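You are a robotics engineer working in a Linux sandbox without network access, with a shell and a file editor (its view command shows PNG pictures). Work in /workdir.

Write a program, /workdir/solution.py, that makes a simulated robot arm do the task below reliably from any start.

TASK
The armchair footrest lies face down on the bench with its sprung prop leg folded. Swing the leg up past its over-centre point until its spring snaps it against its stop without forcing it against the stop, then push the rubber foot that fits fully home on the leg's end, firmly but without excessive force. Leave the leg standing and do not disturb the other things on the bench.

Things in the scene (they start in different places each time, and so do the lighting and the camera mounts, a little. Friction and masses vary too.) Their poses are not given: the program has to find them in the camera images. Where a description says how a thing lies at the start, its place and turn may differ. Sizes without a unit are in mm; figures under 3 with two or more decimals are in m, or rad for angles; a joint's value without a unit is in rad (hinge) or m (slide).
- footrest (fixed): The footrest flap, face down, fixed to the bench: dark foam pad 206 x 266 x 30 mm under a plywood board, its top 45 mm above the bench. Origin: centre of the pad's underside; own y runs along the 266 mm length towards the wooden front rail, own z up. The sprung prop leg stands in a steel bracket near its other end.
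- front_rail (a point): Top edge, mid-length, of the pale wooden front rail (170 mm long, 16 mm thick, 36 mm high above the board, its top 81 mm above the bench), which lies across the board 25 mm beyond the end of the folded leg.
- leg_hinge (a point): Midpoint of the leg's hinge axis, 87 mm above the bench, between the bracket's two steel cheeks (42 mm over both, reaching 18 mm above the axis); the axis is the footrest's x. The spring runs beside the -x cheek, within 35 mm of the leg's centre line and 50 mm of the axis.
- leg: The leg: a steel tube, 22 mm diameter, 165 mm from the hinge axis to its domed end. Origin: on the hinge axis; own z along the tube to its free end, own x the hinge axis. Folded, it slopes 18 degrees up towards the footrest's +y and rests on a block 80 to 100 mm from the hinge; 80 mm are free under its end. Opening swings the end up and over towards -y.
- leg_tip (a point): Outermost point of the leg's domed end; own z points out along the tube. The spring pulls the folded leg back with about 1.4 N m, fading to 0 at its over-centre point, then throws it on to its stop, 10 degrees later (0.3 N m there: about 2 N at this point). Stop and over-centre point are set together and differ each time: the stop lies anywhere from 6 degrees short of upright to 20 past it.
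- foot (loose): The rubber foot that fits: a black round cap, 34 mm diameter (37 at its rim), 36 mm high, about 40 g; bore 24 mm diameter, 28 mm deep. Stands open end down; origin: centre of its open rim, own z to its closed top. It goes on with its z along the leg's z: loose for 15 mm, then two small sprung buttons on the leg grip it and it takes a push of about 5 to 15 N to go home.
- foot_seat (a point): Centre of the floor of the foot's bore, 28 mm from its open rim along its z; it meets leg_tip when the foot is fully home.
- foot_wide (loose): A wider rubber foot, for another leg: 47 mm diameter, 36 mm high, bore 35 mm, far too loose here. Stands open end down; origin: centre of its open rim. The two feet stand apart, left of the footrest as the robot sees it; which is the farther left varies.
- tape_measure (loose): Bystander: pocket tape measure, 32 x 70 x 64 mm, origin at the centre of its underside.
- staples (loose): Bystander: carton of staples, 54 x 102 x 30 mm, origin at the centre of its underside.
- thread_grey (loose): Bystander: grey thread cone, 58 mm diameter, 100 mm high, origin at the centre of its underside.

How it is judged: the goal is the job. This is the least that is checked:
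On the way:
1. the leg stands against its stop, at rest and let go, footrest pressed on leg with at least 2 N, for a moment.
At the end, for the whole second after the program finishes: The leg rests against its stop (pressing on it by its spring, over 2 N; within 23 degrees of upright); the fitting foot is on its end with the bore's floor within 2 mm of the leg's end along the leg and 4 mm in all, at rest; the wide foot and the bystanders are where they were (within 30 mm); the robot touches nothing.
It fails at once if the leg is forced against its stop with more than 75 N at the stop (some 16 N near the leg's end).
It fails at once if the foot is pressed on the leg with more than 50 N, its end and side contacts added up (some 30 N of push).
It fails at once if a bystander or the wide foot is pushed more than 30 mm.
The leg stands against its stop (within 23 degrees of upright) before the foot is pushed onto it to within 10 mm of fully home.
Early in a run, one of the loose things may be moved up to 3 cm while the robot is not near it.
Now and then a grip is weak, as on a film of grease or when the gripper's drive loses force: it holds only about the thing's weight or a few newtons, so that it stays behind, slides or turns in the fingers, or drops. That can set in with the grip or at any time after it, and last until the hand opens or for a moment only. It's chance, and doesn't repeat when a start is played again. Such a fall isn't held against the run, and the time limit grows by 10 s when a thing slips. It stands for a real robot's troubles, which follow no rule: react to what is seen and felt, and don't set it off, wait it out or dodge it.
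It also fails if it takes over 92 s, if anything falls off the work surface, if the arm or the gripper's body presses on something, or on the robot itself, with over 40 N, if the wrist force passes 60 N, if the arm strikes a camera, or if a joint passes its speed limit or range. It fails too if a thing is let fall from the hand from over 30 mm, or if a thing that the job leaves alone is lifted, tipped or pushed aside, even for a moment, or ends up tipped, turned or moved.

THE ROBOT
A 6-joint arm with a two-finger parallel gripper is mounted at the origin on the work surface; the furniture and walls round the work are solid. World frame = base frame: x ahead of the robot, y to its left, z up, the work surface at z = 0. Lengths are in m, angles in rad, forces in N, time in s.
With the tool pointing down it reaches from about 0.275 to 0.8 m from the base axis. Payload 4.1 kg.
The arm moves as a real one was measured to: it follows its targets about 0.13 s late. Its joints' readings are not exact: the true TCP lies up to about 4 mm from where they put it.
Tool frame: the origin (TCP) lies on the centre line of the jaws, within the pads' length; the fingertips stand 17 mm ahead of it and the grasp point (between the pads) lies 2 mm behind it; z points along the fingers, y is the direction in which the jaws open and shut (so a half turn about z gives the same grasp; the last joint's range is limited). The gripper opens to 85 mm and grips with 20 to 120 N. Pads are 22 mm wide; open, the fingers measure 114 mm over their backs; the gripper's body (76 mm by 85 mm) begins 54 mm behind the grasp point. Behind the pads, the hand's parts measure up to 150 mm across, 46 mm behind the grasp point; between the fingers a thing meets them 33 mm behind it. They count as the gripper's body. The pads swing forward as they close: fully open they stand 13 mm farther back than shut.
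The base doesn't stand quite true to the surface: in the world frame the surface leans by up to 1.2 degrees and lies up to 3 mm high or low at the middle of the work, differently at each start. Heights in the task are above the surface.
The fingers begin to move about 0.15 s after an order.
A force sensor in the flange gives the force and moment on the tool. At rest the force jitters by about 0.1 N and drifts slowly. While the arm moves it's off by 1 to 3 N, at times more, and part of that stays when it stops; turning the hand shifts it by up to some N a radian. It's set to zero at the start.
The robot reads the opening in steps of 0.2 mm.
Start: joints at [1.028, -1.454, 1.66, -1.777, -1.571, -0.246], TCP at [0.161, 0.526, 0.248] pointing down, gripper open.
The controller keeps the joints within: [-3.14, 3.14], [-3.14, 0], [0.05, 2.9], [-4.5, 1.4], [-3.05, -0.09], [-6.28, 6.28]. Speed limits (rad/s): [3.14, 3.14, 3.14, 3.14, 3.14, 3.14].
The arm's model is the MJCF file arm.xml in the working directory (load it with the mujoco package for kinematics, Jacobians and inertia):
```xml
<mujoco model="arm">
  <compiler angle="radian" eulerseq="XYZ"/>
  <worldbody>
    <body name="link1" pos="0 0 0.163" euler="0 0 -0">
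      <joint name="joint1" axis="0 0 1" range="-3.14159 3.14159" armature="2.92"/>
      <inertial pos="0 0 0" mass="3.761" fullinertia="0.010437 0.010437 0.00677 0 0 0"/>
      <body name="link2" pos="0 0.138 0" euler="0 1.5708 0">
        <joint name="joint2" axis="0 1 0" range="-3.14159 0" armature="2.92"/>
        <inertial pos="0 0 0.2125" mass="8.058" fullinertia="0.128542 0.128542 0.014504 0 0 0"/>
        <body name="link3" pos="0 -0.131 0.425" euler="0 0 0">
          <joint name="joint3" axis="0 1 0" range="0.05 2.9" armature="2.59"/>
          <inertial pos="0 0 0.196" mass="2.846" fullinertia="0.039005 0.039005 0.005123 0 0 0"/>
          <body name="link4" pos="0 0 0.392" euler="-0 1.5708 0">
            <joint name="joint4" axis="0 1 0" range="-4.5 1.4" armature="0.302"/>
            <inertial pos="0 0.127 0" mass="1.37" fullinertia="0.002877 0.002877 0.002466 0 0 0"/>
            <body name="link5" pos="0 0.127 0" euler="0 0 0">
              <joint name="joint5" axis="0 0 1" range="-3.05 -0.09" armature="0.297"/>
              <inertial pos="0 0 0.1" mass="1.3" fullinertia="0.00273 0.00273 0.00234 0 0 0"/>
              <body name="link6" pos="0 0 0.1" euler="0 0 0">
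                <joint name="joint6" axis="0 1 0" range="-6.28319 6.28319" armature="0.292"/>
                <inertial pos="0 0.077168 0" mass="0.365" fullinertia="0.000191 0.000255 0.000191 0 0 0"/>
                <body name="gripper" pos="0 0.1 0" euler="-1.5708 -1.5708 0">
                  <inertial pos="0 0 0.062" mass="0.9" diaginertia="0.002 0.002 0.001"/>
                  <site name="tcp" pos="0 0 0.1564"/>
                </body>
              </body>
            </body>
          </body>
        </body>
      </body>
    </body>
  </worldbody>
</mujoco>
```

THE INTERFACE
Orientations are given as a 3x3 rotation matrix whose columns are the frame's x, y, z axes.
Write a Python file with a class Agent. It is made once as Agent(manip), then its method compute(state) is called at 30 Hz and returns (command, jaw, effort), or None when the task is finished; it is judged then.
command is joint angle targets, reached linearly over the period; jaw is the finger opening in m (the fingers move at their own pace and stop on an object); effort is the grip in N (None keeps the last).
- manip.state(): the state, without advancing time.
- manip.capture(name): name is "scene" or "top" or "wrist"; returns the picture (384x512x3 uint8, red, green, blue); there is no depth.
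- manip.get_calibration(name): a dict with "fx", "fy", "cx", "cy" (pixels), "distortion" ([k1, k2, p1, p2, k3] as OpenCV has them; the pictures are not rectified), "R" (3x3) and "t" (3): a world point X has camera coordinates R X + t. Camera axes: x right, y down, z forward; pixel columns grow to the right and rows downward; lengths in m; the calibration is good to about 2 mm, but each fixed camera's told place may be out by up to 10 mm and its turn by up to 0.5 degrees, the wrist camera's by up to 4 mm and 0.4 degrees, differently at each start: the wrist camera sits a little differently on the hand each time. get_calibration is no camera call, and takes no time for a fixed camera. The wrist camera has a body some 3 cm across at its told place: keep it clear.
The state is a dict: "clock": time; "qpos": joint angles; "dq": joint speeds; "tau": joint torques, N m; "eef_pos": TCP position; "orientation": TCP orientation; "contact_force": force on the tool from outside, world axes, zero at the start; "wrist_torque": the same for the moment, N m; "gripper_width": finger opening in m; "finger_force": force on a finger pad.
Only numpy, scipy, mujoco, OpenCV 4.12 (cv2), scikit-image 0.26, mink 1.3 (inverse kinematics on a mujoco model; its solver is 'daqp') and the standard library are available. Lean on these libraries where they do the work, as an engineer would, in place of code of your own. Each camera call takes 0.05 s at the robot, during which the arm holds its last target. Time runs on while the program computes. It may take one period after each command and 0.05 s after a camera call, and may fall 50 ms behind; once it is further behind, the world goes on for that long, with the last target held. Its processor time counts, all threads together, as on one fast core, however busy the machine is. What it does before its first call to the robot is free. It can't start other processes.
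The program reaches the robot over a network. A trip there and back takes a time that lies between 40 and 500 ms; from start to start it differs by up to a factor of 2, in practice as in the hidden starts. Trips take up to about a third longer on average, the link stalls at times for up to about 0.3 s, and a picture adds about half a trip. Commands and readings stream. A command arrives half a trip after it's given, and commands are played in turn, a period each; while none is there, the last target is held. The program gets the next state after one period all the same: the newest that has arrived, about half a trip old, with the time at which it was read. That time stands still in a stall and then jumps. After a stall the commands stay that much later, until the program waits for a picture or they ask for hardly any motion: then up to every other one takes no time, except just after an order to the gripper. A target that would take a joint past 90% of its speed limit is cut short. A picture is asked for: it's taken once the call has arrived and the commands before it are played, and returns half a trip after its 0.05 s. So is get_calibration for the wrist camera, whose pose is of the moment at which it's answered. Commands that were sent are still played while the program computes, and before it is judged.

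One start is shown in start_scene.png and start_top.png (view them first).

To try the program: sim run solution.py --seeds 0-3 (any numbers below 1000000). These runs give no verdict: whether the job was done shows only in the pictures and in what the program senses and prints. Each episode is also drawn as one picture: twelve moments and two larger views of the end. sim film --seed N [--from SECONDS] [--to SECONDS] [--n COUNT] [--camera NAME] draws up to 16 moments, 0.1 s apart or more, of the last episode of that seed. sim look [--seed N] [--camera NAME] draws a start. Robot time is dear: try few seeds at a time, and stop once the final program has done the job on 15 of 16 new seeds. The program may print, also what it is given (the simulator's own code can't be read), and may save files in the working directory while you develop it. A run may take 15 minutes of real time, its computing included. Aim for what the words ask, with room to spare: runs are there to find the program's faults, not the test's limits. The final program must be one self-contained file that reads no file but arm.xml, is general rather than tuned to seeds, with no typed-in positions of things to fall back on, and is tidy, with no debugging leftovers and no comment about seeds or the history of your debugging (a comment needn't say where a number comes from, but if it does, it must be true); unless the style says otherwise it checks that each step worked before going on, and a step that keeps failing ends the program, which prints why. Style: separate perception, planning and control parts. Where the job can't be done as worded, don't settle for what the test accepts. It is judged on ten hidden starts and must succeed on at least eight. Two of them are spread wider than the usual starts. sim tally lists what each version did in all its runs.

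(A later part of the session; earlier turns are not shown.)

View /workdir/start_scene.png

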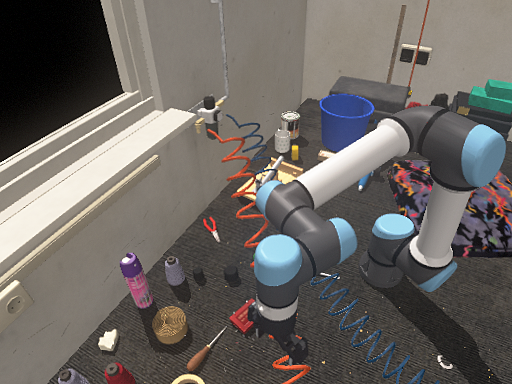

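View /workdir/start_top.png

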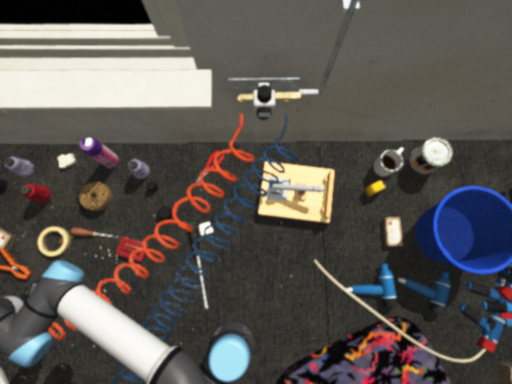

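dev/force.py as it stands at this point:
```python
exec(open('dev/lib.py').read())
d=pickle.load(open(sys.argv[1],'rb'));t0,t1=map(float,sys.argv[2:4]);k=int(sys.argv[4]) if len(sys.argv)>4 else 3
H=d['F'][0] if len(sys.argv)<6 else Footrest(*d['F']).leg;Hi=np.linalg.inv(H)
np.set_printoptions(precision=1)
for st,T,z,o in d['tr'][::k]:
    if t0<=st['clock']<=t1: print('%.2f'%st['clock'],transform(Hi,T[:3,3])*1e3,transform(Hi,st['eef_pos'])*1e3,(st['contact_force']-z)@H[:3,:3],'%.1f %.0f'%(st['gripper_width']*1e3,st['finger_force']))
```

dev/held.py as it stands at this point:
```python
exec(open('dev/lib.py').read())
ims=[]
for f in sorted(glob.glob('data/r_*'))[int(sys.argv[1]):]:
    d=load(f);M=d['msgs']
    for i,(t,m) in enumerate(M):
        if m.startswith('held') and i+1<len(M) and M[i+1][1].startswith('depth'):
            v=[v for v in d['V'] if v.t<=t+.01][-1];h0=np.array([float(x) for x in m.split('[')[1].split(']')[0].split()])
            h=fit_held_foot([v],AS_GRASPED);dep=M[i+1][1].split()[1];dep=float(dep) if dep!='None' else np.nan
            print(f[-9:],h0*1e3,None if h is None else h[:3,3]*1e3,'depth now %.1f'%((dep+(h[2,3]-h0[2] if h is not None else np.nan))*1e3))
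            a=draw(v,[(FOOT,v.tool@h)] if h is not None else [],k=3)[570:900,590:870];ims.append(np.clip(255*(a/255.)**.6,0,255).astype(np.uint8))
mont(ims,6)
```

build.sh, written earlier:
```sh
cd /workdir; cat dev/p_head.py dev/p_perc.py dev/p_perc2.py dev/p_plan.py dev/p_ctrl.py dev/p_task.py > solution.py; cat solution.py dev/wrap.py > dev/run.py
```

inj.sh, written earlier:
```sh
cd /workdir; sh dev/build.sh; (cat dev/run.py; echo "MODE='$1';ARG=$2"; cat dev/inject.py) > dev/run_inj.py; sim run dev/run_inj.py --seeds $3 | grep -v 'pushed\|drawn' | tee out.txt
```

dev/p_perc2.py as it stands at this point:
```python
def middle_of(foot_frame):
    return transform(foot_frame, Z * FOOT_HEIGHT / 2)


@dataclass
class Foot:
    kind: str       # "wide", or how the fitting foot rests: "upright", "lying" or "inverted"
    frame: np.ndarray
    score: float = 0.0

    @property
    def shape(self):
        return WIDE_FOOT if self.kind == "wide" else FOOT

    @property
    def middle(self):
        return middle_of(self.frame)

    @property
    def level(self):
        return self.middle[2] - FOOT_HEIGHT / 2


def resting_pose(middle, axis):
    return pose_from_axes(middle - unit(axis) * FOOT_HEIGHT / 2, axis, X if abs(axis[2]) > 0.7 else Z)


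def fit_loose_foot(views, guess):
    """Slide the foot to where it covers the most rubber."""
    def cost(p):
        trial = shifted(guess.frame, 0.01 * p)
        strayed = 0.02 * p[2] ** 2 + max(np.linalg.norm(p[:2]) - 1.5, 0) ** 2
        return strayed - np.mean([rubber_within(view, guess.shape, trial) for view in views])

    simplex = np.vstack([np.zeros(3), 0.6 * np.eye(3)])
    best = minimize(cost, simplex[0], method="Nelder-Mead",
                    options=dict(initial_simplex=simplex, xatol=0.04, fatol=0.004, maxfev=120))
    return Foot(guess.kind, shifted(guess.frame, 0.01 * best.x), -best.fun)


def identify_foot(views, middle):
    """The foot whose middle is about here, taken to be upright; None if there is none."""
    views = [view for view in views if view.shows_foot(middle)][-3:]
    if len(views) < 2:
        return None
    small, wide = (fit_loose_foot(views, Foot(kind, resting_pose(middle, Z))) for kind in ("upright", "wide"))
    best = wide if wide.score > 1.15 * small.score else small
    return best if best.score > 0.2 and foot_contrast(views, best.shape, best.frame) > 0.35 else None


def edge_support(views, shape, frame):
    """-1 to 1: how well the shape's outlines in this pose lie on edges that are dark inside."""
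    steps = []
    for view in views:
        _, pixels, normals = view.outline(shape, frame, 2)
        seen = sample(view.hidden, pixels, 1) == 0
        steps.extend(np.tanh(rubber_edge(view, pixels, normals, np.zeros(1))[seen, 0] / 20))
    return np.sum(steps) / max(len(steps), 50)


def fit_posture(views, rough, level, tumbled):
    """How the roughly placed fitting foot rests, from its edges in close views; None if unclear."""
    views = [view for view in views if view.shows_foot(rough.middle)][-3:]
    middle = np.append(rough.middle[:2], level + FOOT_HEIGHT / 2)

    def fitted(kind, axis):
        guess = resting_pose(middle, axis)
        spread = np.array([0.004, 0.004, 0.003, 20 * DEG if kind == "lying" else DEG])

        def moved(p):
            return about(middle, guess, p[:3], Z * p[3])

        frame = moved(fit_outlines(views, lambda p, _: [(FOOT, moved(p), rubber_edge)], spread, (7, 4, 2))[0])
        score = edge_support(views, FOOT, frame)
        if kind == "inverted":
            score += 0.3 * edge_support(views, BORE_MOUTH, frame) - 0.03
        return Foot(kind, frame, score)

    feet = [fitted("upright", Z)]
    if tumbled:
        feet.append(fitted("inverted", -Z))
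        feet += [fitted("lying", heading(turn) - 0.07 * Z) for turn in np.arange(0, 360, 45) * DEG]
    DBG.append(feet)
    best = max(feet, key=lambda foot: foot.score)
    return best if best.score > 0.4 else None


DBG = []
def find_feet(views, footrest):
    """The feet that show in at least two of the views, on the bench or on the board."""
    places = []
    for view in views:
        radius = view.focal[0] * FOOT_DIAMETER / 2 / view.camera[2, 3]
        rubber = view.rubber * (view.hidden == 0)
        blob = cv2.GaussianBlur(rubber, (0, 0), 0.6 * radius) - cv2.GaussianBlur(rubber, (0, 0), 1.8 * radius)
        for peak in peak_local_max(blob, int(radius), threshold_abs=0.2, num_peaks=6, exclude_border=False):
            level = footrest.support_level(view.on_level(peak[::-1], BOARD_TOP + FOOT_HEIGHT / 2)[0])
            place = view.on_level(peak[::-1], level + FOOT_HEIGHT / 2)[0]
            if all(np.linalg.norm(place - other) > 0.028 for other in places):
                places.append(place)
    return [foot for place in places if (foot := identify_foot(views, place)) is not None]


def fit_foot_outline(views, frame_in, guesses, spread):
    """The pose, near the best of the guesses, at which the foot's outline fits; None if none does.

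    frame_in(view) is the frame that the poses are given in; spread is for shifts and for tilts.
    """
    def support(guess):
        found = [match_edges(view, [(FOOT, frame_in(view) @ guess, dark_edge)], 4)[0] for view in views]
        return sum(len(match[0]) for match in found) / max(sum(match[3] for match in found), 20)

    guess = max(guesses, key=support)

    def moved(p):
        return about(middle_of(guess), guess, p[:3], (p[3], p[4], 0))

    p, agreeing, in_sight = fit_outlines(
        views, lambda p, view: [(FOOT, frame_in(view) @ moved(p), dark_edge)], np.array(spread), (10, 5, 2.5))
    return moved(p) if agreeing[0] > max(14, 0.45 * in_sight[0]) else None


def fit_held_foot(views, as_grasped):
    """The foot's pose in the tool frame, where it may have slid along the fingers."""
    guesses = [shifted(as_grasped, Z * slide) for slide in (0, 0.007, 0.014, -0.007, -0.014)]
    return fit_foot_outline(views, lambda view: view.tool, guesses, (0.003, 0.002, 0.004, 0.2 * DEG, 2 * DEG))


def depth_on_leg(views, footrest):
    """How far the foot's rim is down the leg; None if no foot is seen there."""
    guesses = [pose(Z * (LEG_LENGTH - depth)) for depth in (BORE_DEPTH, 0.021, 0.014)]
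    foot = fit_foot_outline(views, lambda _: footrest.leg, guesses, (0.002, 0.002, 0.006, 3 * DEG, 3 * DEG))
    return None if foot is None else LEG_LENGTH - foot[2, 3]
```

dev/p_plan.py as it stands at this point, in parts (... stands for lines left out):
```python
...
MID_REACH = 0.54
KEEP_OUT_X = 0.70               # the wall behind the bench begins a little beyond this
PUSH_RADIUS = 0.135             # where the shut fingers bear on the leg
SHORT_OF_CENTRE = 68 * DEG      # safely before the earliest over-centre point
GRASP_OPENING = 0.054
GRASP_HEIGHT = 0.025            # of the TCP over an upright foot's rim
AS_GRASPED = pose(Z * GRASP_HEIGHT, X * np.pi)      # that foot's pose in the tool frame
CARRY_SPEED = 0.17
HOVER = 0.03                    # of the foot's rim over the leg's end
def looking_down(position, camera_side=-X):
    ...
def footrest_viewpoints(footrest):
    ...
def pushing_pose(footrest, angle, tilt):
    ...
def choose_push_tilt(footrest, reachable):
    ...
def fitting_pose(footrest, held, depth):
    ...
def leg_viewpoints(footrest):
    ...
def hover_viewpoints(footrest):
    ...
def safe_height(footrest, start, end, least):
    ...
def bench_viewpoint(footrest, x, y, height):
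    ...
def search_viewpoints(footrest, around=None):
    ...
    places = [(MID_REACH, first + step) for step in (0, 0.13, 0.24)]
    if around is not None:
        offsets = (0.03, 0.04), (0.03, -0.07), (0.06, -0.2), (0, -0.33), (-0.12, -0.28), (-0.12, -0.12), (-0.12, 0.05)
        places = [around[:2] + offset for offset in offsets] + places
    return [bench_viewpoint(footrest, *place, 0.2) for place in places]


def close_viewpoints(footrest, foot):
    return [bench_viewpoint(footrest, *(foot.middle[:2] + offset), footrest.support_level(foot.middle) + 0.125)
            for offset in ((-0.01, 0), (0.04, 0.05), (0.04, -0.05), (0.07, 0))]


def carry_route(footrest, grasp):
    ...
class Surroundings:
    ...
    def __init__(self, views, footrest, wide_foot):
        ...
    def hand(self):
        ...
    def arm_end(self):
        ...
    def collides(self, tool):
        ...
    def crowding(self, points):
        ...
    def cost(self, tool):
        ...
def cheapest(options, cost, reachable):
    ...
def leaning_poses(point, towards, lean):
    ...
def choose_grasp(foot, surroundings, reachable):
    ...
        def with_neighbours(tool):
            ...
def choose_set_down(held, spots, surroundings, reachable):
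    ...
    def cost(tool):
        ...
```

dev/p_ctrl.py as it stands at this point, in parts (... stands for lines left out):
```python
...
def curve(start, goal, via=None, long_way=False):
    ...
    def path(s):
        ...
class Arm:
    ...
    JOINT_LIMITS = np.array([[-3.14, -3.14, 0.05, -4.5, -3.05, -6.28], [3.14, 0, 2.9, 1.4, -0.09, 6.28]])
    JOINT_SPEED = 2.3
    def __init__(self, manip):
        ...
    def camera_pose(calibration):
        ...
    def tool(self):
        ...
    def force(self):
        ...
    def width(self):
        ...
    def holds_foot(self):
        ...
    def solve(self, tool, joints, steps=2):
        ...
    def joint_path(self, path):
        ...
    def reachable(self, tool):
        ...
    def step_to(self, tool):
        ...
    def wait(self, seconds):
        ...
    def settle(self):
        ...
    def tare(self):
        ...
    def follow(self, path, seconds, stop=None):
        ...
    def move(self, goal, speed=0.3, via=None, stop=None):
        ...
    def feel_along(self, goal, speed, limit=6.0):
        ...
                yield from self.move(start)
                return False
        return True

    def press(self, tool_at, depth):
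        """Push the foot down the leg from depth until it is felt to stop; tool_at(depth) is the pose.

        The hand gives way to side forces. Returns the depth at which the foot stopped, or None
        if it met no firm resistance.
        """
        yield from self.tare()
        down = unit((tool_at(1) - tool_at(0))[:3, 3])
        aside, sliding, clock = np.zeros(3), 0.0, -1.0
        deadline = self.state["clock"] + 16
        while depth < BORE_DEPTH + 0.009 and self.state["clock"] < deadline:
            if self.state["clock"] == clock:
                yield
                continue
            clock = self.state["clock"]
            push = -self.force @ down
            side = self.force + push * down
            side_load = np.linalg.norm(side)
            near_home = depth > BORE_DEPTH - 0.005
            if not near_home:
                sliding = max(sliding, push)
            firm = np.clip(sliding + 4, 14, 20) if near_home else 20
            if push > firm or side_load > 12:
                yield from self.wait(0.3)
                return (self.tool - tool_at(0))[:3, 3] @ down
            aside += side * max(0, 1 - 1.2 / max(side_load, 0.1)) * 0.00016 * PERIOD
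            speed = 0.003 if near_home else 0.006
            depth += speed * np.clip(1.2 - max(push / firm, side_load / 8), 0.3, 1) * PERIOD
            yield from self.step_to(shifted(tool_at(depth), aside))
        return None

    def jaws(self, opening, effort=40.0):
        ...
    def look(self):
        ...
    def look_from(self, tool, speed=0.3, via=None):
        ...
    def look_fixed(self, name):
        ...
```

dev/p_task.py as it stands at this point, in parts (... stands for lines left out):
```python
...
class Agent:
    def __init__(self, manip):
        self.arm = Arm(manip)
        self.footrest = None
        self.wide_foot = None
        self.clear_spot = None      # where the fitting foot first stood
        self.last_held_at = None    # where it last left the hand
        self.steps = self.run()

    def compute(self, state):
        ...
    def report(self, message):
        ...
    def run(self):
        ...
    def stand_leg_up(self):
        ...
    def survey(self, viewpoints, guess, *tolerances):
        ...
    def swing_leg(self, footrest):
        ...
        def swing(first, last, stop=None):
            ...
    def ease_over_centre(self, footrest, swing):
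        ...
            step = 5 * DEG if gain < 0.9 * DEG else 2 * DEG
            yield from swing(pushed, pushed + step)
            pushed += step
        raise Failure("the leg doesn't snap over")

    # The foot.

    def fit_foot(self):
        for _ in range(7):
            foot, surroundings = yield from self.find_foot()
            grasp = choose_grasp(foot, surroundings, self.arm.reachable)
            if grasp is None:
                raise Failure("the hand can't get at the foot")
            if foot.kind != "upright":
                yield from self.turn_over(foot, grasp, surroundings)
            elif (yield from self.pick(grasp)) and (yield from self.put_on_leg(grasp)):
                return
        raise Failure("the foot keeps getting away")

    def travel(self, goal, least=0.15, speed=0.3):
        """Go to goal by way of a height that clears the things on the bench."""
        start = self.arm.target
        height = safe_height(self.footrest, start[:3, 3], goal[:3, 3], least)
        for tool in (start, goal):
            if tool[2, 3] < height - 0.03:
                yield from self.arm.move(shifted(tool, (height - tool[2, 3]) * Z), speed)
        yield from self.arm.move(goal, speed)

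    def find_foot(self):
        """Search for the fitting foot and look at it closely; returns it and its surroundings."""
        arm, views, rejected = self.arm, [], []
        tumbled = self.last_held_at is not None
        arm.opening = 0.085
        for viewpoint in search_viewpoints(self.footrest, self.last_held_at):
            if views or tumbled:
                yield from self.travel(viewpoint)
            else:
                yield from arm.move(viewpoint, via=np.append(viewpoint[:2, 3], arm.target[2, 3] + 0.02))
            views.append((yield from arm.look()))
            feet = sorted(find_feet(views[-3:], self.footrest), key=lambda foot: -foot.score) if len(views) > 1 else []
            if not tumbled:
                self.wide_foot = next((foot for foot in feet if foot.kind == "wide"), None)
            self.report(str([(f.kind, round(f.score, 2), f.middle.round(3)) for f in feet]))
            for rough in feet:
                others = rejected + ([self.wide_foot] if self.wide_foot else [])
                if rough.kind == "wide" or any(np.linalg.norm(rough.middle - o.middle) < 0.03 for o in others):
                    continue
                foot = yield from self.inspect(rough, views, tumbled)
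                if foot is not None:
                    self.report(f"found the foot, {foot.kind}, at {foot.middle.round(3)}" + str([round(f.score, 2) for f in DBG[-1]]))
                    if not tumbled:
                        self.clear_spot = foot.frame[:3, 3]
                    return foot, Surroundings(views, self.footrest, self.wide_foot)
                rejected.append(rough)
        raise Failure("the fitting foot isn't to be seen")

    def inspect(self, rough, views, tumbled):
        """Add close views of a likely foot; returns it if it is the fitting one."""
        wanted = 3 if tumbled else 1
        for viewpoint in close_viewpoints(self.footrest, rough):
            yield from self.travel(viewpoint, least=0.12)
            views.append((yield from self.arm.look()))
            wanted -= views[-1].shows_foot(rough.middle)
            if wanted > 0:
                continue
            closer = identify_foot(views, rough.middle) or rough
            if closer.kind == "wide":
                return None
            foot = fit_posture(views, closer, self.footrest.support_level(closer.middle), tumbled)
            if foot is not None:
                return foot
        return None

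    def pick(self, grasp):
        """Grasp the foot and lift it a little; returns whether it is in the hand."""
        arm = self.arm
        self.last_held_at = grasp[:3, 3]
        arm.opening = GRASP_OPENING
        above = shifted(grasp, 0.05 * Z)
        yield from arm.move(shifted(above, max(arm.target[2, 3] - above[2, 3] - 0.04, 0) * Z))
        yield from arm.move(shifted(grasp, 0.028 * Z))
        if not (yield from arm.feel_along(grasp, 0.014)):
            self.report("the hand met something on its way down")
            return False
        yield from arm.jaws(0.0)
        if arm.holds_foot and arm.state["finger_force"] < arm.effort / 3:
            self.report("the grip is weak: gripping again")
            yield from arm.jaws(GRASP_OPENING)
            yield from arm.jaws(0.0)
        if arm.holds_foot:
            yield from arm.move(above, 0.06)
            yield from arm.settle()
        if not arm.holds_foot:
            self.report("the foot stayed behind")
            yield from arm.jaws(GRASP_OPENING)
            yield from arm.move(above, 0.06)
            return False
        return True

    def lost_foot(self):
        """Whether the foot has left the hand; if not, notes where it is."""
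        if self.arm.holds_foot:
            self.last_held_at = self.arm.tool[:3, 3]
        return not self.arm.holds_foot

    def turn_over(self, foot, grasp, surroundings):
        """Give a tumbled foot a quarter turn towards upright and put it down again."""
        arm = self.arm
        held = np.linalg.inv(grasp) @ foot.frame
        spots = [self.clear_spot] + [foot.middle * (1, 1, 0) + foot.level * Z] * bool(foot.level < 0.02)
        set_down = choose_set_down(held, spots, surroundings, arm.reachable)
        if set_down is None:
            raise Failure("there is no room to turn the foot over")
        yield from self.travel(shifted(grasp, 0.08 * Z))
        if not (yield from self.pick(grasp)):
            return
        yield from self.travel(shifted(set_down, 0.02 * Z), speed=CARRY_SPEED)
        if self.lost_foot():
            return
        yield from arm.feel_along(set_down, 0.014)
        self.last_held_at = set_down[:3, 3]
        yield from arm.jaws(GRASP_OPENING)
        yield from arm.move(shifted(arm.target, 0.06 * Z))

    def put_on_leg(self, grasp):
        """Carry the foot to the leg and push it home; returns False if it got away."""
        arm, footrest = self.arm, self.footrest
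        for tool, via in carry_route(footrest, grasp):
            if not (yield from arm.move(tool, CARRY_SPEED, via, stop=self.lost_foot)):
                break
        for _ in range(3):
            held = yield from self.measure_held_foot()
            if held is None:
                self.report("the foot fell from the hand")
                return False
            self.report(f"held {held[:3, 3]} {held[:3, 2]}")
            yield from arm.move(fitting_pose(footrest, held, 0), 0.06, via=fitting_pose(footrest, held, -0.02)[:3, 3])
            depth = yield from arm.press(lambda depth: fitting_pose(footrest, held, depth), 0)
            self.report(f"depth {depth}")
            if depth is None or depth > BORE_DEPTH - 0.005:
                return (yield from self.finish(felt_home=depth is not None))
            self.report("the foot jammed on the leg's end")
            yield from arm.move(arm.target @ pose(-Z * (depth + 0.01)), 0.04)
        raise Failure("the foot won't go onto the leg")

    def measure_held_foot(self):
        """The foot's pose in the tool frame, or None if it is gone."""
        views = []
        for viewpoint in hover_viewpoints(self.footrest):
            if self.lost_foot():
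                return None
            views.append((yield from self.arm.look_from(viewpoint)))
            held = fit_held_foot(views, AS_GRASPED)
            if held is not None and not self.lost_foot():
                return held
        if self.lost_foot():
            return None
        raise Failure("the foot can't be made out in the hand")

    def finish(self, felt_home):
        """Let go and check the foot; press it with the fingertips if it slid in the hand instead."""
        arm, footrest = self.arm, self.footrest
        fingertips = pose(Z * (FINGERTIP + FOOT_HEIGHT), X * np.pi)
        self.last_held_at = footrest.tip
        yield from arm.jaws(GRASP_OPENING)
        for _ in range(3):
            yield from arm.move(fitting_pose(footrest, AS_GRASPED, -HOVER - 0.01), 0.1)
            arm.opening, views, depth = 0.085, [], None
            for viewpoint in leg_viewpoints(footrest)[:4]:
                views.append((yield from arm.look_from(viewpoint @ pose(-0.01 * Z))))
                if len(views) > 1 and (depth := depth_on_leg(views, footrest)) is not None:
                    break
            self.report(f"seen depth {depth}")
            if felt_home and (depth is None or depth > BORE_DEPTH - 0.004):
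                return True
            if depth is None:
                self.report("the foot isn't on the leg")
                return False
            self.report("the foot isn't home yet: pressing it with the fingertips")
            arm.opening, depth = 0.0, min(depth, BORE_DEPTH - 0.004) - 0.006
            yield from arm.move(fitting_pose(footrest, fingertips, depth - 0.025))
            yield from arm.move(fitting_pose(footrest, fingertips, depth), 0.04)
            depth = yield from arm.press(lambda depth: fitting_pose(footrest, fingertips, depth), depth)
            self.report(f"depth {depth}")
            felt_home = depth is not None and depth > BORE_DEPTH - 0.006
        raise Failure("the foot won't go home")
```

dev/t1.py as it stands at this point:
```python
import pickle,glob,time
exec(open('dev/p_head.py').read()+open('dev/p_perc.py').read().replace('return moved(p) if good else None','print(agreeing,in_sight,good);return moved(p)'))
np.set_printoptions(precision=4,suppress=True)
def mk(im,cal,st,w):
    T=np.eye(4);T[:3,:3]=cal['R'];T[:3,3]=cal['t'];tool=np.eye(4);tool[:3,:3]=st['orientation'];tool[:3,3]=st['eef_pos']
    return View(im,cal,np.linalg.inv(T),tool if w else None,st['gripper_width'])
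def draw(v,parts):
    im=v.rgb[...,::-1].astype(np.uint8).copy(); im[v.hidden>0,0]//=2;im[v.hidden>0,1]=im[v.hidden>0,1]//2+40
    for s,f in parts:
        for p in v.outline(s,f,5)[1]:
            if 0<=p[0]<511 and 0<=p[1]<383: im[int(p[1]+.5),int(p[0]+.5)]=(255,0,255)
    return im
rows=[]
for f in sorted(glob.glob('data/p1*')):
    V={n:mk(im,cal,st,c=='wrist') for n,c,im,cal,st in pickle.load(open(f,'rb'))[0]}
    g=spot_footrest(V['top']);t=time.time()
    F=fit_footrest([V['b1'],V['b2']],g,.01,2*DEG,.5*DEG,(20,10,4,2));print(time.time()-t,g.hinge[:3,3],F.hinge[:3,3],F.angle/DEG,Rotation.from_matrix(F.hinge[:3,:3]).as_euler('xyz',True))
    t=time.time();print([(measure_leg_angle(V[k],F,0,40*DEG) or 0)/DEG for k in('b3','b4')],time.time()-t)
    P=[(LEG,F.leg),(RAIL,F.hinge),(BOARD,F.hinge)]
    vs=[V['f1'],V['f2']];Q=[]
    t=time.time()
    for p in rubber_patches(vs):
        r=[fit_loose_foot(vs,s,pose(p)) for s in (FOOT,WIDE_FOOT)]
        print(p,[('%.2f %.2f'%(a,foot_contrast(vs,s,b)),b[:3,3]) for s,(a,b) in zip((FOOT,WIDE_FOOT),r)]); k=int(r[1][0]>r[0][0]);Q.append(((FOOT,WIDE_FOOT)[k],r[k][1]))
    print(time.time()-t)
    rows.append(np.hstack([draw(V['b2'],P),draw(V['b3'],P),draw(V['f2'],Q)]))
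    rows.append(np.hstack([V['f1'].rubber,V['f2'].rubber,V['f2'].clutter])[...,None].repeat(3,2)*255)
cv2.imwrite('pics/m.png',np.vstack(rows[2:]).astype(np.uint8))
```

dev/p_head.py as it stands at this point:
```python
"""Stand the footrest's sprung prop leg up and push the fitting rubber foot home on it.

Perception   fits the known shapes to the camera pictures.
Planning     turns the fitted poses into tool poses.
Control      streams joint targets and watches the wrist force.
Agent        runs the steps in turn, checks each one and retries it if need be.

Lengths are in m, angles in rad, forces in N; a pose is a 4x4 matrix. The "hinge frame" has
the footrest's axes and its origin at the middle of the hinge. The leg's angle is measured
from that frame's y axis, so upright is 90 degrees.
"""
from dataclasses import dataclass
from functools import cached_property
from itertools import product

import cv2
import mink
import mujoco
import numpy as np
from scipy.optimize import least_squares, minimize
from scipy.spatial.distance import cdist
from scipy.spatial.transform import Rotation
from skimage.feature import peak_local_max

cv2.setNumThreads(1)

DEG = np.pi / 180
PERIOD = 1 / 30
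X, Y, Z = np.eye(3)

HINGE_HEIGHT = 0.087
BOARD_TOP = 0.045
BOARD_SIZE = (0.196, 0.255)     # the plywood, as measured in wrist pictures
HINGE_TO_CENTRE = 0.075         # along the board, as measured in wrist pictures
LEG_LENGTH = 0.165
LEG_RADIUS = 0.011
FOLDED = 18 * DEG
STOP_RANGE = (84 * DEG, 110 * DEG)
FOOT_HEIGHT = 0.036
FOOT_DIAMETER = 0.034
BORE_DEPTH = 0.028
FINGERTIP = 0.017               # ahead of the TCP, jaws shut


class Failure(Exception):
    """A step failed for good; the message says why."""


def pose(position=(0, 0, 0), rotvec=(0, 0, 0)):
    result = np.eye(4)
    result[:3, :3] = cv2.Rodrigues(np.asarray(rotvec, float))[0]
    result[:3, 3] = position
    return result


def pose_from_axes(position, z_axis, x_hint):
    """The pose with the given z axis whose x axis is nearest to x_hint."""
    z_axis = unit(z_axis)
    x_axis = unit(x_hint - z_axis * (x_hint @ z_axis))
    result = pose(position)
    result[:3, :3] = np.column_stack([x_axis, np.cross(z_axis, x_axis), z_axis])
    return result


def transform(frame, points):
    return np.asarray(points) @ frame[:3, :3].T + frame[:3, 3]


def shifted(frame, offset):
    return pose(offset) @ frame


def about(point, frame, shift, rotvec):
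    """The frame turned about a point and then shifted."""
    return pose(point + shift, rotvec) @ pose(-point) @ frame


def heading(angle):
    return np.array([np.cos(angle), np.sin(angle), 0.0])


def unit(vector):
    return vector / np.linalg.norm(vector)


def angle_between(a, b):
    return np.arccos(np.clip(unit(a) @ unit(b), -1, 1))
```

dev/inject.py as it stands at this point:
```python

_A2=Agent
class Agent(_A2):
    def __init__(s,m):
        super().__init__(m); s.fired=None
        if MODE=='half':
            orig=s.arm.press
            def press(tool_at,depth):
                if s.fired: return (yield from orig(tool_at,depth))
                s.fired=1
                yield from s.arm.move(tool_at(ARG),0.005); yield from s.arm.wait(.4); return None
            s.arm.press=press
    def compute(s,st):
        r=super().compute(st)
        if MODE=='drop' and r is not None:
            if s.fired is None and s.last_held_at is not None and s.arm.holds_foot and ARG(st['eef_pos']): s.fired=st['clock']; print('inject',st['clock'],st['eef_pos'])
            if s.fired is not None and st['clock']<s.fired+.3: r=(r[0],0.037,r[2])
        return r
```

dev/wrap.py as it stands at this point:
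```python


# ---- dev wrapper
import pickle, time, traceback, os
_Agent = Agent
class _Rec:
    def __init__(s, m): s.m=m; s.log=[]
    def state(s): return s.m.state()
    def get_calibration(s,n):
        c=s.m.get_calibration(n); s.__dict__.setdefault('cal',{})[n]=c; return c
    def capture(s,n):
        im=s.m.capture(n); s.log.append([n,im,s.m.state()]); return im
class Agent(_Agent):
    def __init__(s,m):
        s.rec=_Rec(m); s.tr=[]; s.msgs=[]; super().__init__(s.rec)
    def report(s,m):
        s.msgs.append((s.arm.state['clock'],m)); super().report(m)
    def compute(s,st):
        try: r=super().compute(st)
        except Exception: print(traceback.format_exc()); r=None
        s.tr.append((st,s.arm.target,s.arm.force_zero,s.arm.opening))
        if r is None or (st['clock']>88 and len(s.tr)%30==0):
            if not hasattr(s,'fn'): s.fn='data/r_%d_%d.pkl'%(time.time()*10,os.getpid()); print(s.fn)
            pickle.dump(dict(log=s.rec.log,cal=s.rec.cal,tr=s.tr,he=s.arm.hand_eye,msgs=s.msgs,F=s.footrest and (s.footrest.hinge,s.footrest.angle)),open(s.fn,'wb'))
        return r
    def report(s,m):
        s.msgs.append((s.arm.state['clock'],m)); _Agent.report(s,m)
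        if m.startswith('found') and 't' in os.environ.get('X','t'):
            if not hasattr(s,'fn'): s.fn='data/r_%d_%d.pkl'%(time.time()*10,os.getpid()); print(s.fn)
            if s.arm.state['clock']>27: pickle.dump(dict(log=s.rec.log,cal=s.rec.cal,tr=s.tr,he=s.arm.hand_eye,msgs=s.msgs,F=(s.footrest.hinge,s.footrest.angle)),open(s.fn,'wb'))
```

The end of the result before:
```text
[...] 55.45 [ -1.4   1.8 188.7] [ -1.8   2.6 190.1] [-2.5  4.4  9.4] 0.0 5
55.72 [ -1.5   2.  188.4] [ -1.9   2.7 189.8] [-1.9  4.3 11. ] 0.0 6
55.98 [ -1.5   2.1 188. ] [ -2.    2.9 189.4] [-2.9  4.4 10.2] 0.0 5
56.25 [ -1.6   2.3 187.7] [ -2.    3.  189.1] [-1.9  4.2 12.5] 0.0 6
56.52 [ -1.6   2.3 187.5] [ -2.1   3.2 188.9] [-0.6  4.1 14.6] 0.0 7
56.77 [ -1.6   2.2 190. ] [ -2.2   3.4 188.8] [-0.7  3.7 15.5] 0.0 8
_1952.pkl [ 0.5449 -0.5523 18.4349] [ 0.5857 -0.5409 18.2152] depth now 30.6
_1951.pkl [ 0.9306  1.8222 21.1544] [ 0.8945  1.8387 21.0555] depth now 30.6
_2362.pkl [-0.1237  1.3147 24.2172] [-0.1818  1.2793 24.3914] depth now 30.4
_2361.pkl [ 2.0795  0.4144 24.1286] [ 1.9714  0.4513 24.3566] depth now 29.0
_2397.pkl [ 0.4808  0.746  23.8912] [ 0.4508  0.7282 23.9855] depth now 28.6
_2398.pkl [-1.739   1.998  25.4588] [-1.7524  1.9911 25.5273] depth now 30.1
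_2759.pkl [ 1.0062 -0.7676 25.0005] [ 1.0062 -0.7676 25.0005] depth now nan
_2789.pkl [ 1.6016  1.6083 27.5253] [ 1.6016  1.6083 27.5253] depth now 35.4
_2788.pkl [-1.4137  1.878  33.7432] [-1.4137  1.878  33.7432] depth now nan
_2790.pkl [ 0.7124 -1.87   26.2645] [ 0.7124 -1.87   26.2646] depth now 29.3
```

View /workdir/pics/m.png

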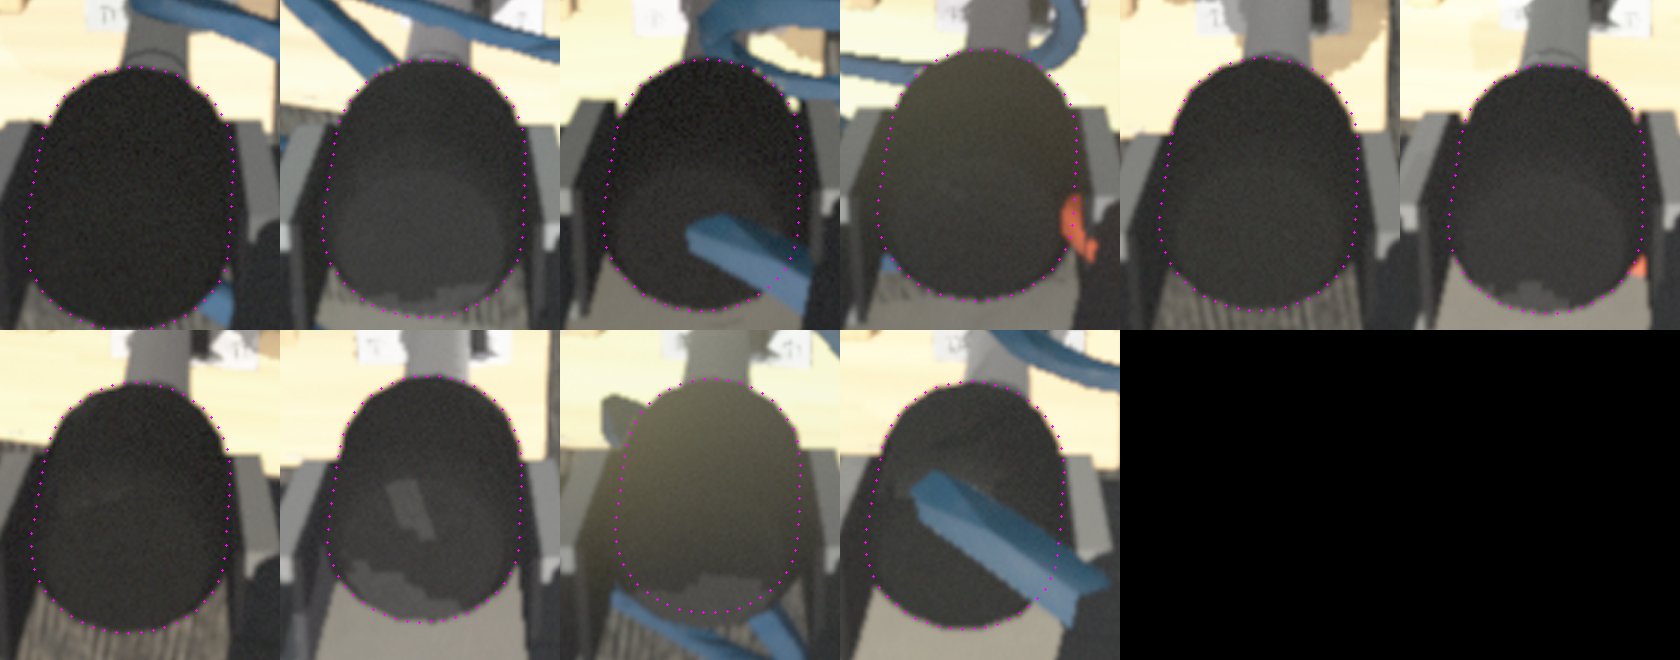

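```bash
cd /workdir; python3 dev/force.py data/r_17992212945_2789.pkl 66 75.5 8 leg; python3 dev/force.py data/r_17992213039_2788.pkl 69 78 10 leg
```

```text
66.17 [ -1.3   1.6 183.3] [ -1.3   1.6 184.8] [0.3 0.4 1. ] 33.8 8
66.42 [ -1.3   1.6 181.7] [ -1.3   1.6 183.3] [-0.1  0.3  0.7] 33.8 8
66.70 [ -1.3   1.6 180.1] [ -1.3   1.6 181.6] [-0.4  0.1  0.2] 33.8 8
66.97 [ -1.3   1.6 178.5] [ -1.3   1.6 180. ] [-0.3  0.2  1.3] 33.8 8
67.23 [ -1.3   1.6 176.9] [ -1.3   1.6 178.4] [-0.2  0.3  0.9] 33.8 8
67.50 [ -1.3   1.6 175.3] [ -1.3   1.6 176.9] [-0.2  0.3  1.3] 33.8 8
67.77 [ -1.3   1.6 173.7] [ -1.3   1.6 175.3] [-0.6  0.8  2.3] 33.8 8
68.03 [ -1.3   1.6 172.1] [ -1.3   1.6 173.7] [-1.2 -0.1  1.6] 33.8 8
68.29 [ -1.3   1.6 170.5] [ -1.3   1.6 172.2] [-0.7 -0.2  3.2] 33.0 44
68.57 [ -1.3   1.6 169.3] [ -1.5   1.7 171. ] [-1.   0.2  6. ] 33.0 40
68.83 [ -1.3   1.6 168.6] [ -1.5   1.6 169.5] [-1.5  0.5  3. ] 33.0 40
69.10 [ -1.3   1.6 167.9] [ -1.6   1.7 169.1] [-1.6  0.5  7. ] 33.0 40
69.37 [ -1.4   1.6 167.3] [ -1.5   1.6 168.1] [-3.   0.7  2.5] 33.0 40
69.63 [ -1.4   1.6 166.6] [ -1.7   1.7 167.8] [-2.2  0.9  6.4] 33.0 40
69.90 [ -1.5   1.7 165.9] [ -1.7   1.7 167. ] [-2.6  1.1  3.7] 33.0 40
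70.17 [ -1.6   1.7 165.2] [ -1.7   1.7 166. ] [-3.3  1.3  0.7] 33.0 40
70.43 [ -1.6   1.7 164.6] [ -1.8   1.7 165.6] [-2.2  0.5  4.8] 33.0 40
70.70 [ -1.7   1.7 163.9] [ -1.8   1.7 164.8] [-2.7  0.7  2. ] 33.0 40
70.97 [ -1.7   1.7 163.2] [ -1.9   1.8 164.3] [-2.3  0.4  5.3] 33.0 40
71.23 [ -1.7   1.7 162.6] [ -1.9   1.8 163.5] [-1.9  0.8  3.4] 33.0 40
71.50 [ -1.8   1.8 161.8] [ -1.9   1.8 162.8] [-2.4  1.  -0.1] 33.0 40
71.77 [ -1.8   1.8 161.1] [ -2.    1.8 162.1] [-2.4  1.1  4.3] 33.0 40
72.03 [ -1.9   1.8 160.5] [ -2.    1.8 161.4] [-2.8  0.5  2.8] 33.0 40
72.30 [ -1.9   1.8 159.8] [ -2.1   1.8 160.7] [-1.8  0.9  3.8] 33.0 40
72.57 [ -1.9   1.8 159.1] [ -2.2   1.9 160.3] [-1.9  1.   3.8] 33.0 40
72.83 [ -2.    1.8 158.4] [ -2.2   1.8 159.5] [-1.8  0.5  4.1] 33.0 40
73.10 [ -2.    1.9 157.8] [ -2.2   1.8 158.5] [-2.7  1.   2.9] 33.0 40
73.37 [ -2.1   1.9 157.1] [ -2.3   1.9 158.3] [-2.4  1.1  5.3] 33.0 40
73.63 [ -2.1   1.9 156.4] [ -2.3   1.9 157.6] [-0.8  0.6  7. ] 33.0 40
73.90 [ -2.1   1.9 156. ] [ -2.4   2.  157.4] [ 0.6  0.2 11.7] 33.0 41
74.17 [ -2.1   1.9 155.8] [ -2.5   2.  157.2] [ 0.8  0.5 13. ] 33.0 41
74.43 [ -2.1   1.9 155.7] [ -2.5   2.  157.1] [ 1.7  0.5 14.8] 33.0 41
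74.70 [ -2.1   1.9 155.7] [ -2.5   2.  157.1] [ 1.8  0.8 15.3] 33.0 41
74.97 [ -2.1   1.9 155.7] [ -2.1   1.9 155.9] [-0.6  0.5  1.1] 44.9 0
75.23 [ -2.1   1.9 156. ] [ -2.1   1.9 155.6] [-0.6  0.2  1. ] 54.0 0
75.50 [ -1.4   1.3 180.4] [ -2.    1.8 157.4] [ 0.   1.3 -0.2] 54.0 0
69.06 [  1.1   1.9 188.6] [  1.1   1.8 189.9] [-0.1 -0.1 -0.7] 33.0 40
69.39 [  1.1   1.9 186.6] [  1.1   1.8 187.9] [ 1.4  0.3 -0.7] 33.0 40
69.72 [  1.1   1.9 184.6] [  1.1   1.8 185.9] [ 0.5 -0.6 -0.3] 33.0 40
70.06 [  1.1   1.9 182.6] [  1.    1.9 184.1] [-0.8  0.9  0.6] 33.0 40
70.39 [  1.1   1.9 180.6] [  0.9   1.9 182.2] [-2.2  0.5  2.5] 33.0 40
70.72 [  1.    1.9 179. ] [  0.7   2.  180.5] [-3.6  0.2  2.7] 33.0 40
71.06 [  0.9   1.9 177.6] [  0.6   2.  178.9] [-4.3 -0.3  2.3] 33.0 40
71.39 [  0.8   1.9 175.9] [  0.4   2.  177.5] [-2.6  0.3  4.6] 33.0 40
71.72 [  0.7   1.9 175.1] [  0.3   2.1 176.2] [-3.7  0.3  5. ] 33.0 40
72.06 [  0.5   1.9 174.4] [  0.2   2.1 175.2] [-5.2  1.2  0.3] 33.0 40
72.39 [  0.3   2.  173.8] [ -0.    2.2 174.7] [-3.4  1.   3.8] 33.0 40
72.72 [  0.2   2.  173.2] [ -0.1   2.2 173.9] [-4.3  1.5  0.9] 33.0 40
73.06 [ -0.    2.1 172.5] [ -0.2   2.2 173.2] [-4.7  1.6 -0.8] 33.0 40
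73.39 [ -0.1   2.1 171.8] [ -0.4   2.3 172.8] [-2.7  1.2  3.9] 33.0 40
73.72 [ -0.2   2.2 171. ] [ -0.5   2.3 171.9] [-2.4  0.9  2.2] 33.0 40
74.06 [ -0.3   2.2 170.2] [ -0.6   2.3 171.1] [-2.5  0.8  2.1] 33.0 40
74.39 [ -0.4   2.2 169.3] [ -0.6   2.3 170.2] [-3.   1.   1.5] 33.0 40
74.72 [ -0.5   2.3 168.5] [ -0.7   2.4 169.3] [-2.3  1.3  2.1] 33.0 40
75.06 [ -0.6   2.3 167.6] [ -0.7   2.4 168.4] [-2.   1.2  1.9] 33.0 40
75.39 [ -0.6   2.3 166.7] [ -0.8   2.4 167.6] [-1.7  1.3  1.8] 33.0 40
75.72 [ -0.6   2.3 165.8] [ -0.8   2.5 166.7] [-1.3  0.5  2.8] 33.0 40
76.06 [ -0.6   2.4 164.8] [ -0.8   2.5 165.7] [-1.1  1.1  3.8] 33.0 40
76.39 [ -0.6   2.4 163.8] [ -0.8   2.5 164.8] [-1.1  0.3  4.2] 33.0 40
76.72 [ -0.7   2.4 162.9] [ -0.8   2.5 163.8] [-0.6  0.3  3.2] 33.0 40
77.06 [ -0.7   2.4 161.9] [ -0.9   2.5 162.9] [-0.4  0.6  5.8] 33.0 40
77.39 [ -0.7   2.4 161.7] [ -0.9   2.6 162.3] [-0.1  0.1  3. ] 33.6 21
77.72 [ -0.7   2.4 162.1] [ -0.7   2.4 161.7] [ 0.7 -0.1  0.9] 54.0 0
```

```bash
cd /workdir; python3 - <<'E'
exec(open('dev/ed.py').read())
sub('dev/p_perc2.py',("    guess = max(guesses, key=support)\n","""    supports = [support(guess) for guess in guesses]
    guess = next(guess for guess, value in zip(guesses, supports) if value >= 0.7 * max(supports))
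"""),("near the best of the guesses, at which","near the first of the guesses that does well, at which"),
("(0.003, 0.002, 0.004, 0.2 * DEG, 2 * DEG)","(0.002, 0.002, 0.0025, 0.2 * DEG, 2 * DEG)"),
("np.array(spread), (10, 5, 2.5))","np.array(spread), (7, 4, 2.5))"),
("    for view in views:\n        radius","    for view in views[-2:]:\n        radius"),
('"""The feet that show in at least two of the views, on the bench or on the board."""','"""The feet, on the bench or on the board, that show in one of the latest views and in another."""'),
("def fit_posture(views, rough, level, tumbled):","def fit_posture(views, middle, level, tumbled):"),("view.shows_foot(rough.middle)][-3:]","view.shows_foot(middle)][-3:]"),("np.append(rough.middle[:2]","np.append(middle[:2]"),
("How the roughly placed fitting foot rests, from its edges in close views; None if unclear.","How the fitting foot rests at about this place, from its edges in close views; None if unclear."))
sub('dev/p_plan.py',("def close_viewpoints(footrest, foot):","def close_viewpoints(footrest, middle):"),("(foot.middle[:2] + offset), footrest.support_level(foot.middle)","(middle[:2] + offset), footrest.support_level(middle)"))
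cut('dev/p_ctrl.py',"        The hand gives way to side","        down = unit",'''        The hand gives way to side forces. Returns the depth at which the foot stopped, or None if
        it met no firm resistance or left the hand. The force must have been tared clear of the leg.
        """
''')
sub('dev/p_ctrl.py',('and self.state["clock"] < deadline:','and self.state["clock"] < deadline and self.holds_foot:'),("if near_home else 20","if near_home else 19"),
('''            if self.state["clock"] == clock:
                yield
''','''            if self.state["clock"] == clock:        # no new reading: don't push on blind
                yield
'''),
('''                return (self.tool - tool_at(0))[:3, 3] @ down
''','''                return (self.tool - tool_at(0))[:3, 3] @ down if push > firm or not near_home else None
'''))
cut('dev/p_task.py',"    def fit_foot(self)",None,'''    def fit_foot(self):
        for _ in range(7):
            foot, surroundings = yield from self.find_foot()
            self.report(f"the foot is {foot.kind} at {foot.middle.round(3)}")
            grasp = choose_grasp(foot, surroundings, self.arm.reachable)
            if grasp is None:
                raise Failure("the hand can't get at the foot")
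            if foot.kind != "upright":
                yield from self.turn_over(foot, grasp, surroundings)
            elif (yield from self.pick(foot, grasp)) and (yield from self.put_on_leg(grasp)):
                return
        raise Failure("the foot keeps getting away")

    def travel(self, goal, least=0.15, speed=0.3):
        """Go to goal by way of a height that clears the things on the bench."""
        start = self.arm.target
        height = safe_height(self.footrest, start[:3, 3], goal[:3, 3], least)
        for tool in (start, goal):
            if tool[2, 3] < height - 0.03:
                yield from self.arm.move(shifted(tool, (height - tool[2, 3]) * Z), speed)
        yield from self.arm.move(goal, speed)

    def find_foot(self):
        """Search for the fitting foot and look at it closely; returns it and its surroundings."""
        arm, views, passed_over = self.arm, [], []
        handled = self.last_at is not None
        arm.opening = 0.085
        if handled and self.last_at[2] < 0.08:
            foot = yield from self.inspect(self.last_at, views, handled)
            if foot is not None:
                return foot, Surroundings(views, self.footrest, self.wide_foot)
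            views = []
        for viewpoint in search_viewpoints(self.footrest, self.last_at):
            if views or handled:
                yield from self.travel(viewpoint)
            else:
                yield from arm.move(viewpoint, via=np.append(viewpoint[:2, 3], arm.target[2, 3] + 0.02))
            views.append((yield from arm.look()))
            feet = sorted(find_feet(views, self.footrest), key=lambda foot: -foot.score) if len(views) > 1 else []
            self.wide_foot = self.wide_foot or next((foot for foot in feet if foot.kind == "wide"), None)
            for rough in feet:
                others = passed_over + ([self.wide_foot] if self.wide_foot else [])
                if rough.kind == "wide" or any(np.linalg.norm(rough.middle - o.middle) < 0.03 for o in others):
                    continue
                foot = yield from self.inspect(rough.middle, views, handled)
                if foot is not None:
                    if not handled:
                        self.clear_spot = foot.frame[:3, 3]
                    return foot, Surroundings(views, self.footrest, self.wide_foot)
                passed_over.append(rough)
        raise Failure("the fitting foot isn't to be seen")

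    def inspect(self, middle, views, handled):
        """Add close views of a likely place; returns the fitting foot if it is there."""
        wanted = 3 if handled else 1
        for viewpoint in close_viewpoints(self.footrest, middle):
            yield from self.travel(viewpoint, least=0.12)
            views.append((yield from self.arm.look()))
            wanted -= views[-1].shows_foot(middle)
            if wanted > 0:
                continue
            closer = identify_foot(views, middle)
            if closer is not None and closer.kind == "wide":
                return None
            place = middle if closer is None else closer.middle
            foot = fit_posture(views, place, self.footrest.support_level(place), handled)
            if foot is not None:
                return foot
        return None

    def pick(self, foot, grasp):
        """Grasp the foot and lift it a little; returns whether it is in the hand."""
        arm = self.arm
        self.last_at = foot.middle
        arm.opening = GRASP_OPENING
        yield from self.travel(shifted(grasp, max(0.09 - foot.level, 0.06) * Z), least=0.12)
        yield from arm.move(shifted(grasp, 0.028 * Z))
        if not (yield from arm.feel_along(grasp, 0.014)):
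            self.report("the hand met something on its way down")
            return False
        yield from arm.jaws(0.0)
        if arm.holds_foot and arm.state["finger_force"] < arm.effort / 3:
            self.report("the grip is weak: gripping again")
            yield from arm.jaws(GRASP_OPENING)
            yield from arm.jaws(0.0)
        if arm.holds_foot:
            yield from arm.move(shifted(grasp, 0.04 * Z), 0.06)
            yield from arm.settle()
        if not arm.holds_foot:
            self.report("the foot stayed behind")
            yield from arm.jaws(GRASP_OPENING)
        return arm.holds_foot

    def lost_foot(self):
        """Whether the foot has left the hand; if not, notes where it is."""
        if self.arm.holds_foot:
            self.last_at = self.arm.tool[:3, 3]
        return not self.arm.holds_foot

    def turn_over(self, foot, grasp, surroundings):
        """Give a tumbled foot a quarter turn towards upright and put it down again."""
        arm = self.arm
        held = np.linalg.inv(grasp) @ foot.frame
        spots = [self.clear_spot]
        if not self.footrest.support_level(foot.middle):
            spots.append(foot.middle - Z * FOOT_HEIGHT / 2)
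        set_down = choose_set_down(held, spots, surroundings, arm.reachable)
        if set_down is None:
            raise Failure("there is no room to turn the foot over")
        if not (yield from self.pick(foot, grasp)):
            return
        yield from self.travel(shifted(set_down, 0.02 * Z), speed=CARRY_SPEED)
        if not self.lost_foot():
            yield from arm.feel_along(set_down, 0.014)
            self.last_at = middle_of(set_down @ held)
            yield from arm.jaws(GRASP_OPENING)

    def put_on_leg(self, grasp):
        """Carry the foot to the leg and push it home; returns False if it got away."""
        arm, footrest = self.arm, self.footrest
        for tool, via in carry_route(footrest, grasp):
            if not (yield from arm.move(tool, CARRY_SPEED, via, stop=self.lost_foot)):
                self.report("the foot fell on the way")
                return False
        for _ in range(3):
            held = yield from self.measure_held_foot()
            if held is None:
                self.report("the foot fell over the leg")
                return (yield from self.finish(None, 0.0))
            self.report(f"held {held[:3, 3]} {held[:3, 2]}")
            yield from arm.move(fitting_pose(footrest, held, 0), 0.06, via=fitting_pose(footrest, held, -0.02)[:3, 3])
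            yield from arm.tare()
            depth = yield from arm.press(partial(fitting_pose, footrest, held), 0)
            self.report(f"depth {depth}")
            if depth is None or depth > 0.018:
                return (yield from self.finish(depth, held[1, 3]))
            self.report("the foot jammed on the leg's end")
            yield from arm.move(arm.target @ pose(-Z * (depth + 0.01)), 0.04)
        raise Failure("the foot won't go onto the leg")

    def measure_held_foot(self):
        """The foot's pose in the tool frame, or None if it is gone."""
        views = []
        for viewpoint in hover_viewpoints(self.footrest):
            views.append((yield from self.arm.look_from(viewpoint, CARRY_SPEED)))
            held = fit_held_foot(views, AS_GRASPED)
            if self.lost_foot():
                return None
            if held is not None:
                return held
        raise Failure("the foot can't be made out in the hand")

    def finish(self, felt, jaws_centre):
        """Let go and check the foot, gripping and pushing it again if it slid in the hand instead.

        felt is the depth at which the last push stopped; jaws_centre is the tool y at which the
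        camera saw the held foot. Returns False if the foot isn't on the leg.
        """
        arm, footrest = self.arm, self.footrest
        tool_at = partial(fitting_pose, footrest, shifted(AS_GRASPED, Y * jaws_centre))
        self.last_at = footrest.tip
        for _ in range(3):
            yield from arm.jaws(GRASP_OPENING)
            yield from arm.move(tool_at(-HOVER - 0.01), 0.1)
            arm.opening, views, seen = 0.085, [], None
            for viewpoint in leg_viewpoints(footrest)[:4]:
                views.append((yield from arm.look_from(viewpoint @ pose(-0.01 * Z))))
                if len(views) > 1 and (seen := depth_on_leg(views, footrest)) is not None:
                    break
            self.report(f"seen depth {seen}")
            if felt is not None and felt > HOME_DEPTH and (seen is None or seen > HOME_DEPTH):
                return True
            self.report("the foot isn't home yet: gripping it again")
            arm.opening, depth = GRASP_OPENING, np.clip(seen or 0.02, 0.012, BORE_DEPTH)
            yield from arm.move(tool_at(depth - 0.06))
            yield from arm.move(tool_at(depth - 0.028))
            felt = None
            if (yield from arm.feel_along(tool_at(depth), 0.014)):
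                yield from arm.jaws(0.0)
                if not arm.holds_foot:
                    self.report("the foot isn't on the leg")
                    yield from arm.jaws(GRASP_OPENING)
                    yield from arm.move(tool_at(-HOVER - 0.01), 0.1)
                    return False
                felt = yield from arm.press(tool_at, depth)
                self.report(f"depth {felt}")
        raise Failure("the foot won't go home")
''')
sub('dev/p_task.py',("self.last_held_at = None    # where it last left the hand","self.last_at = None         # where it was last known to be, once handled"))
sub('dev/p_head.py',("import cached_property","import cached_property, partial"),("FINGERTIP =","HOME_DEPTH = BORE_DEPTH - 0.004     # the least that a foot that is home may seem to be on\nFINGERTIP ="))
sub('dev/inject.py',("s.last_held_at","s.last_at"))
sub('dev/wrap.py',("m.startswith('found')","m.startswith('the foot is ')"))
E
sh dev/build.sh; python3 dev/held.py 6;  sh dev/inj.sh half 0.016 12-13
```

```text
_1952.pkl [ 0.5449 -0.5523 18.4349] [ 0.5637 -0.5357 18.2995] depth now 30.7
_1951.pkl [ 0.9306  1.8222 21.1544] [ 0.9139  1.8355 21.3121] depth now 30.8
_2362.pkl [-0.1237  1.3147 24.2172] [-0.2057  1.2778 24.475 ] depth now 30.5
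_2361.pkl [ 2.0795  0.4144 24.1286] [ 1.9057  0.4487 24.6333] depth now 29.2
_2397.pkl [ 0.4808  0.746  23.8912] [ 0.3873  0.7013 24.1634] depth now 28.8
_2398.pkl [-1.739   1.998  25.4588] [-1.7414  1.9912 25.4817] depth now 30.0
_2759.pkl [ 1.0062 -0.7676 25.0005] [ 0.9914 -0.7671 24.9209] depth now nan
_2789.pkl [ 1.6016  1.6083 27.5253] [ 1.4748  1.5672 28.1273] depth now 36.0
_2788.pkl [-1.4137  1.878  33.7432] [ 0.6435  2.1119 27.6829] depth now nan
_2790.pkl [ 0.7124 -1.87   26.2645] [ 0.7016 -1.887  26.2241] depth now 29.3
seed 12: ran (62.85 s, 0.45 s of it while the program computed)
  peaks (forces smoothed over 0.04 s; joint_speed as a share of its limit): {'wrist_N': 23.01, 'joint_speed': 0.71}
  printed:
     15.8 s  the leg stands at 92.8 degrees
     20.0 s  the foot is upright at [0.584 0.257 0.019]
    data/r_17992217682_2951.pkl
     30.3 s  held [0.00119241 0.00013206 0.02622537] [-1.78792586e-02 -4.28739413e-06 -9.99840153e-01]
     34.9 s  depth None
     37.9 s  seen depth 0.017944626657176638
     37.9 s  the foot isn't home yet: gripping it again
     43.9 s  depth 0.02171609021395641
     46.9 s  seen depth 0.01997302838400472
     46.9 s  the foot isn't home yet: gripping it again
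     52.5 s  depth 0.0221118264470791
     55.6 s  seen depth 0.02211824660105649
     55.6 s  the foot isn't home yet: gripping it again
     61.2 s  depth 0.02398382217594378
     61.2 s  giving up: the foot won't go home
seed 13: ran (58.71 s, 0.74 s of it while the program computed)
  peaks (forces smoothed over 0.04 s; joint_speed as a share of its limit): {'wrist_N': 16.66, 'joint_speed': 0.7}
  printed:
     14.8 s  the leg stands at 85.6 degrees
     19.5 s  the foot is upright at [0.503 0.256 0.023]
    data/r_17992217723_2952.pkl
     23.1 s  the foot stayed behind
     23.8 s  the foot fell on the way
     27.2 s  the foot is upright at [0.503 0.258 0.023]
     38.2 s  held [0.00091956 0.0026245  0.02612056] [ 2.32984539e-03 -4.65079228e-04 -9.99997178e-01]
     42.9 s  depth None
     45.9 s  seen depth 0.014124444455503815
     45.9 s  the foot isn't home yet: gripping it again
     54.0 s  depth 0.027800277583015093
     57.1 s  seen depth 0.027602036610318237
     57.1 s  done: the leg stands and the foot is home
2 run
```

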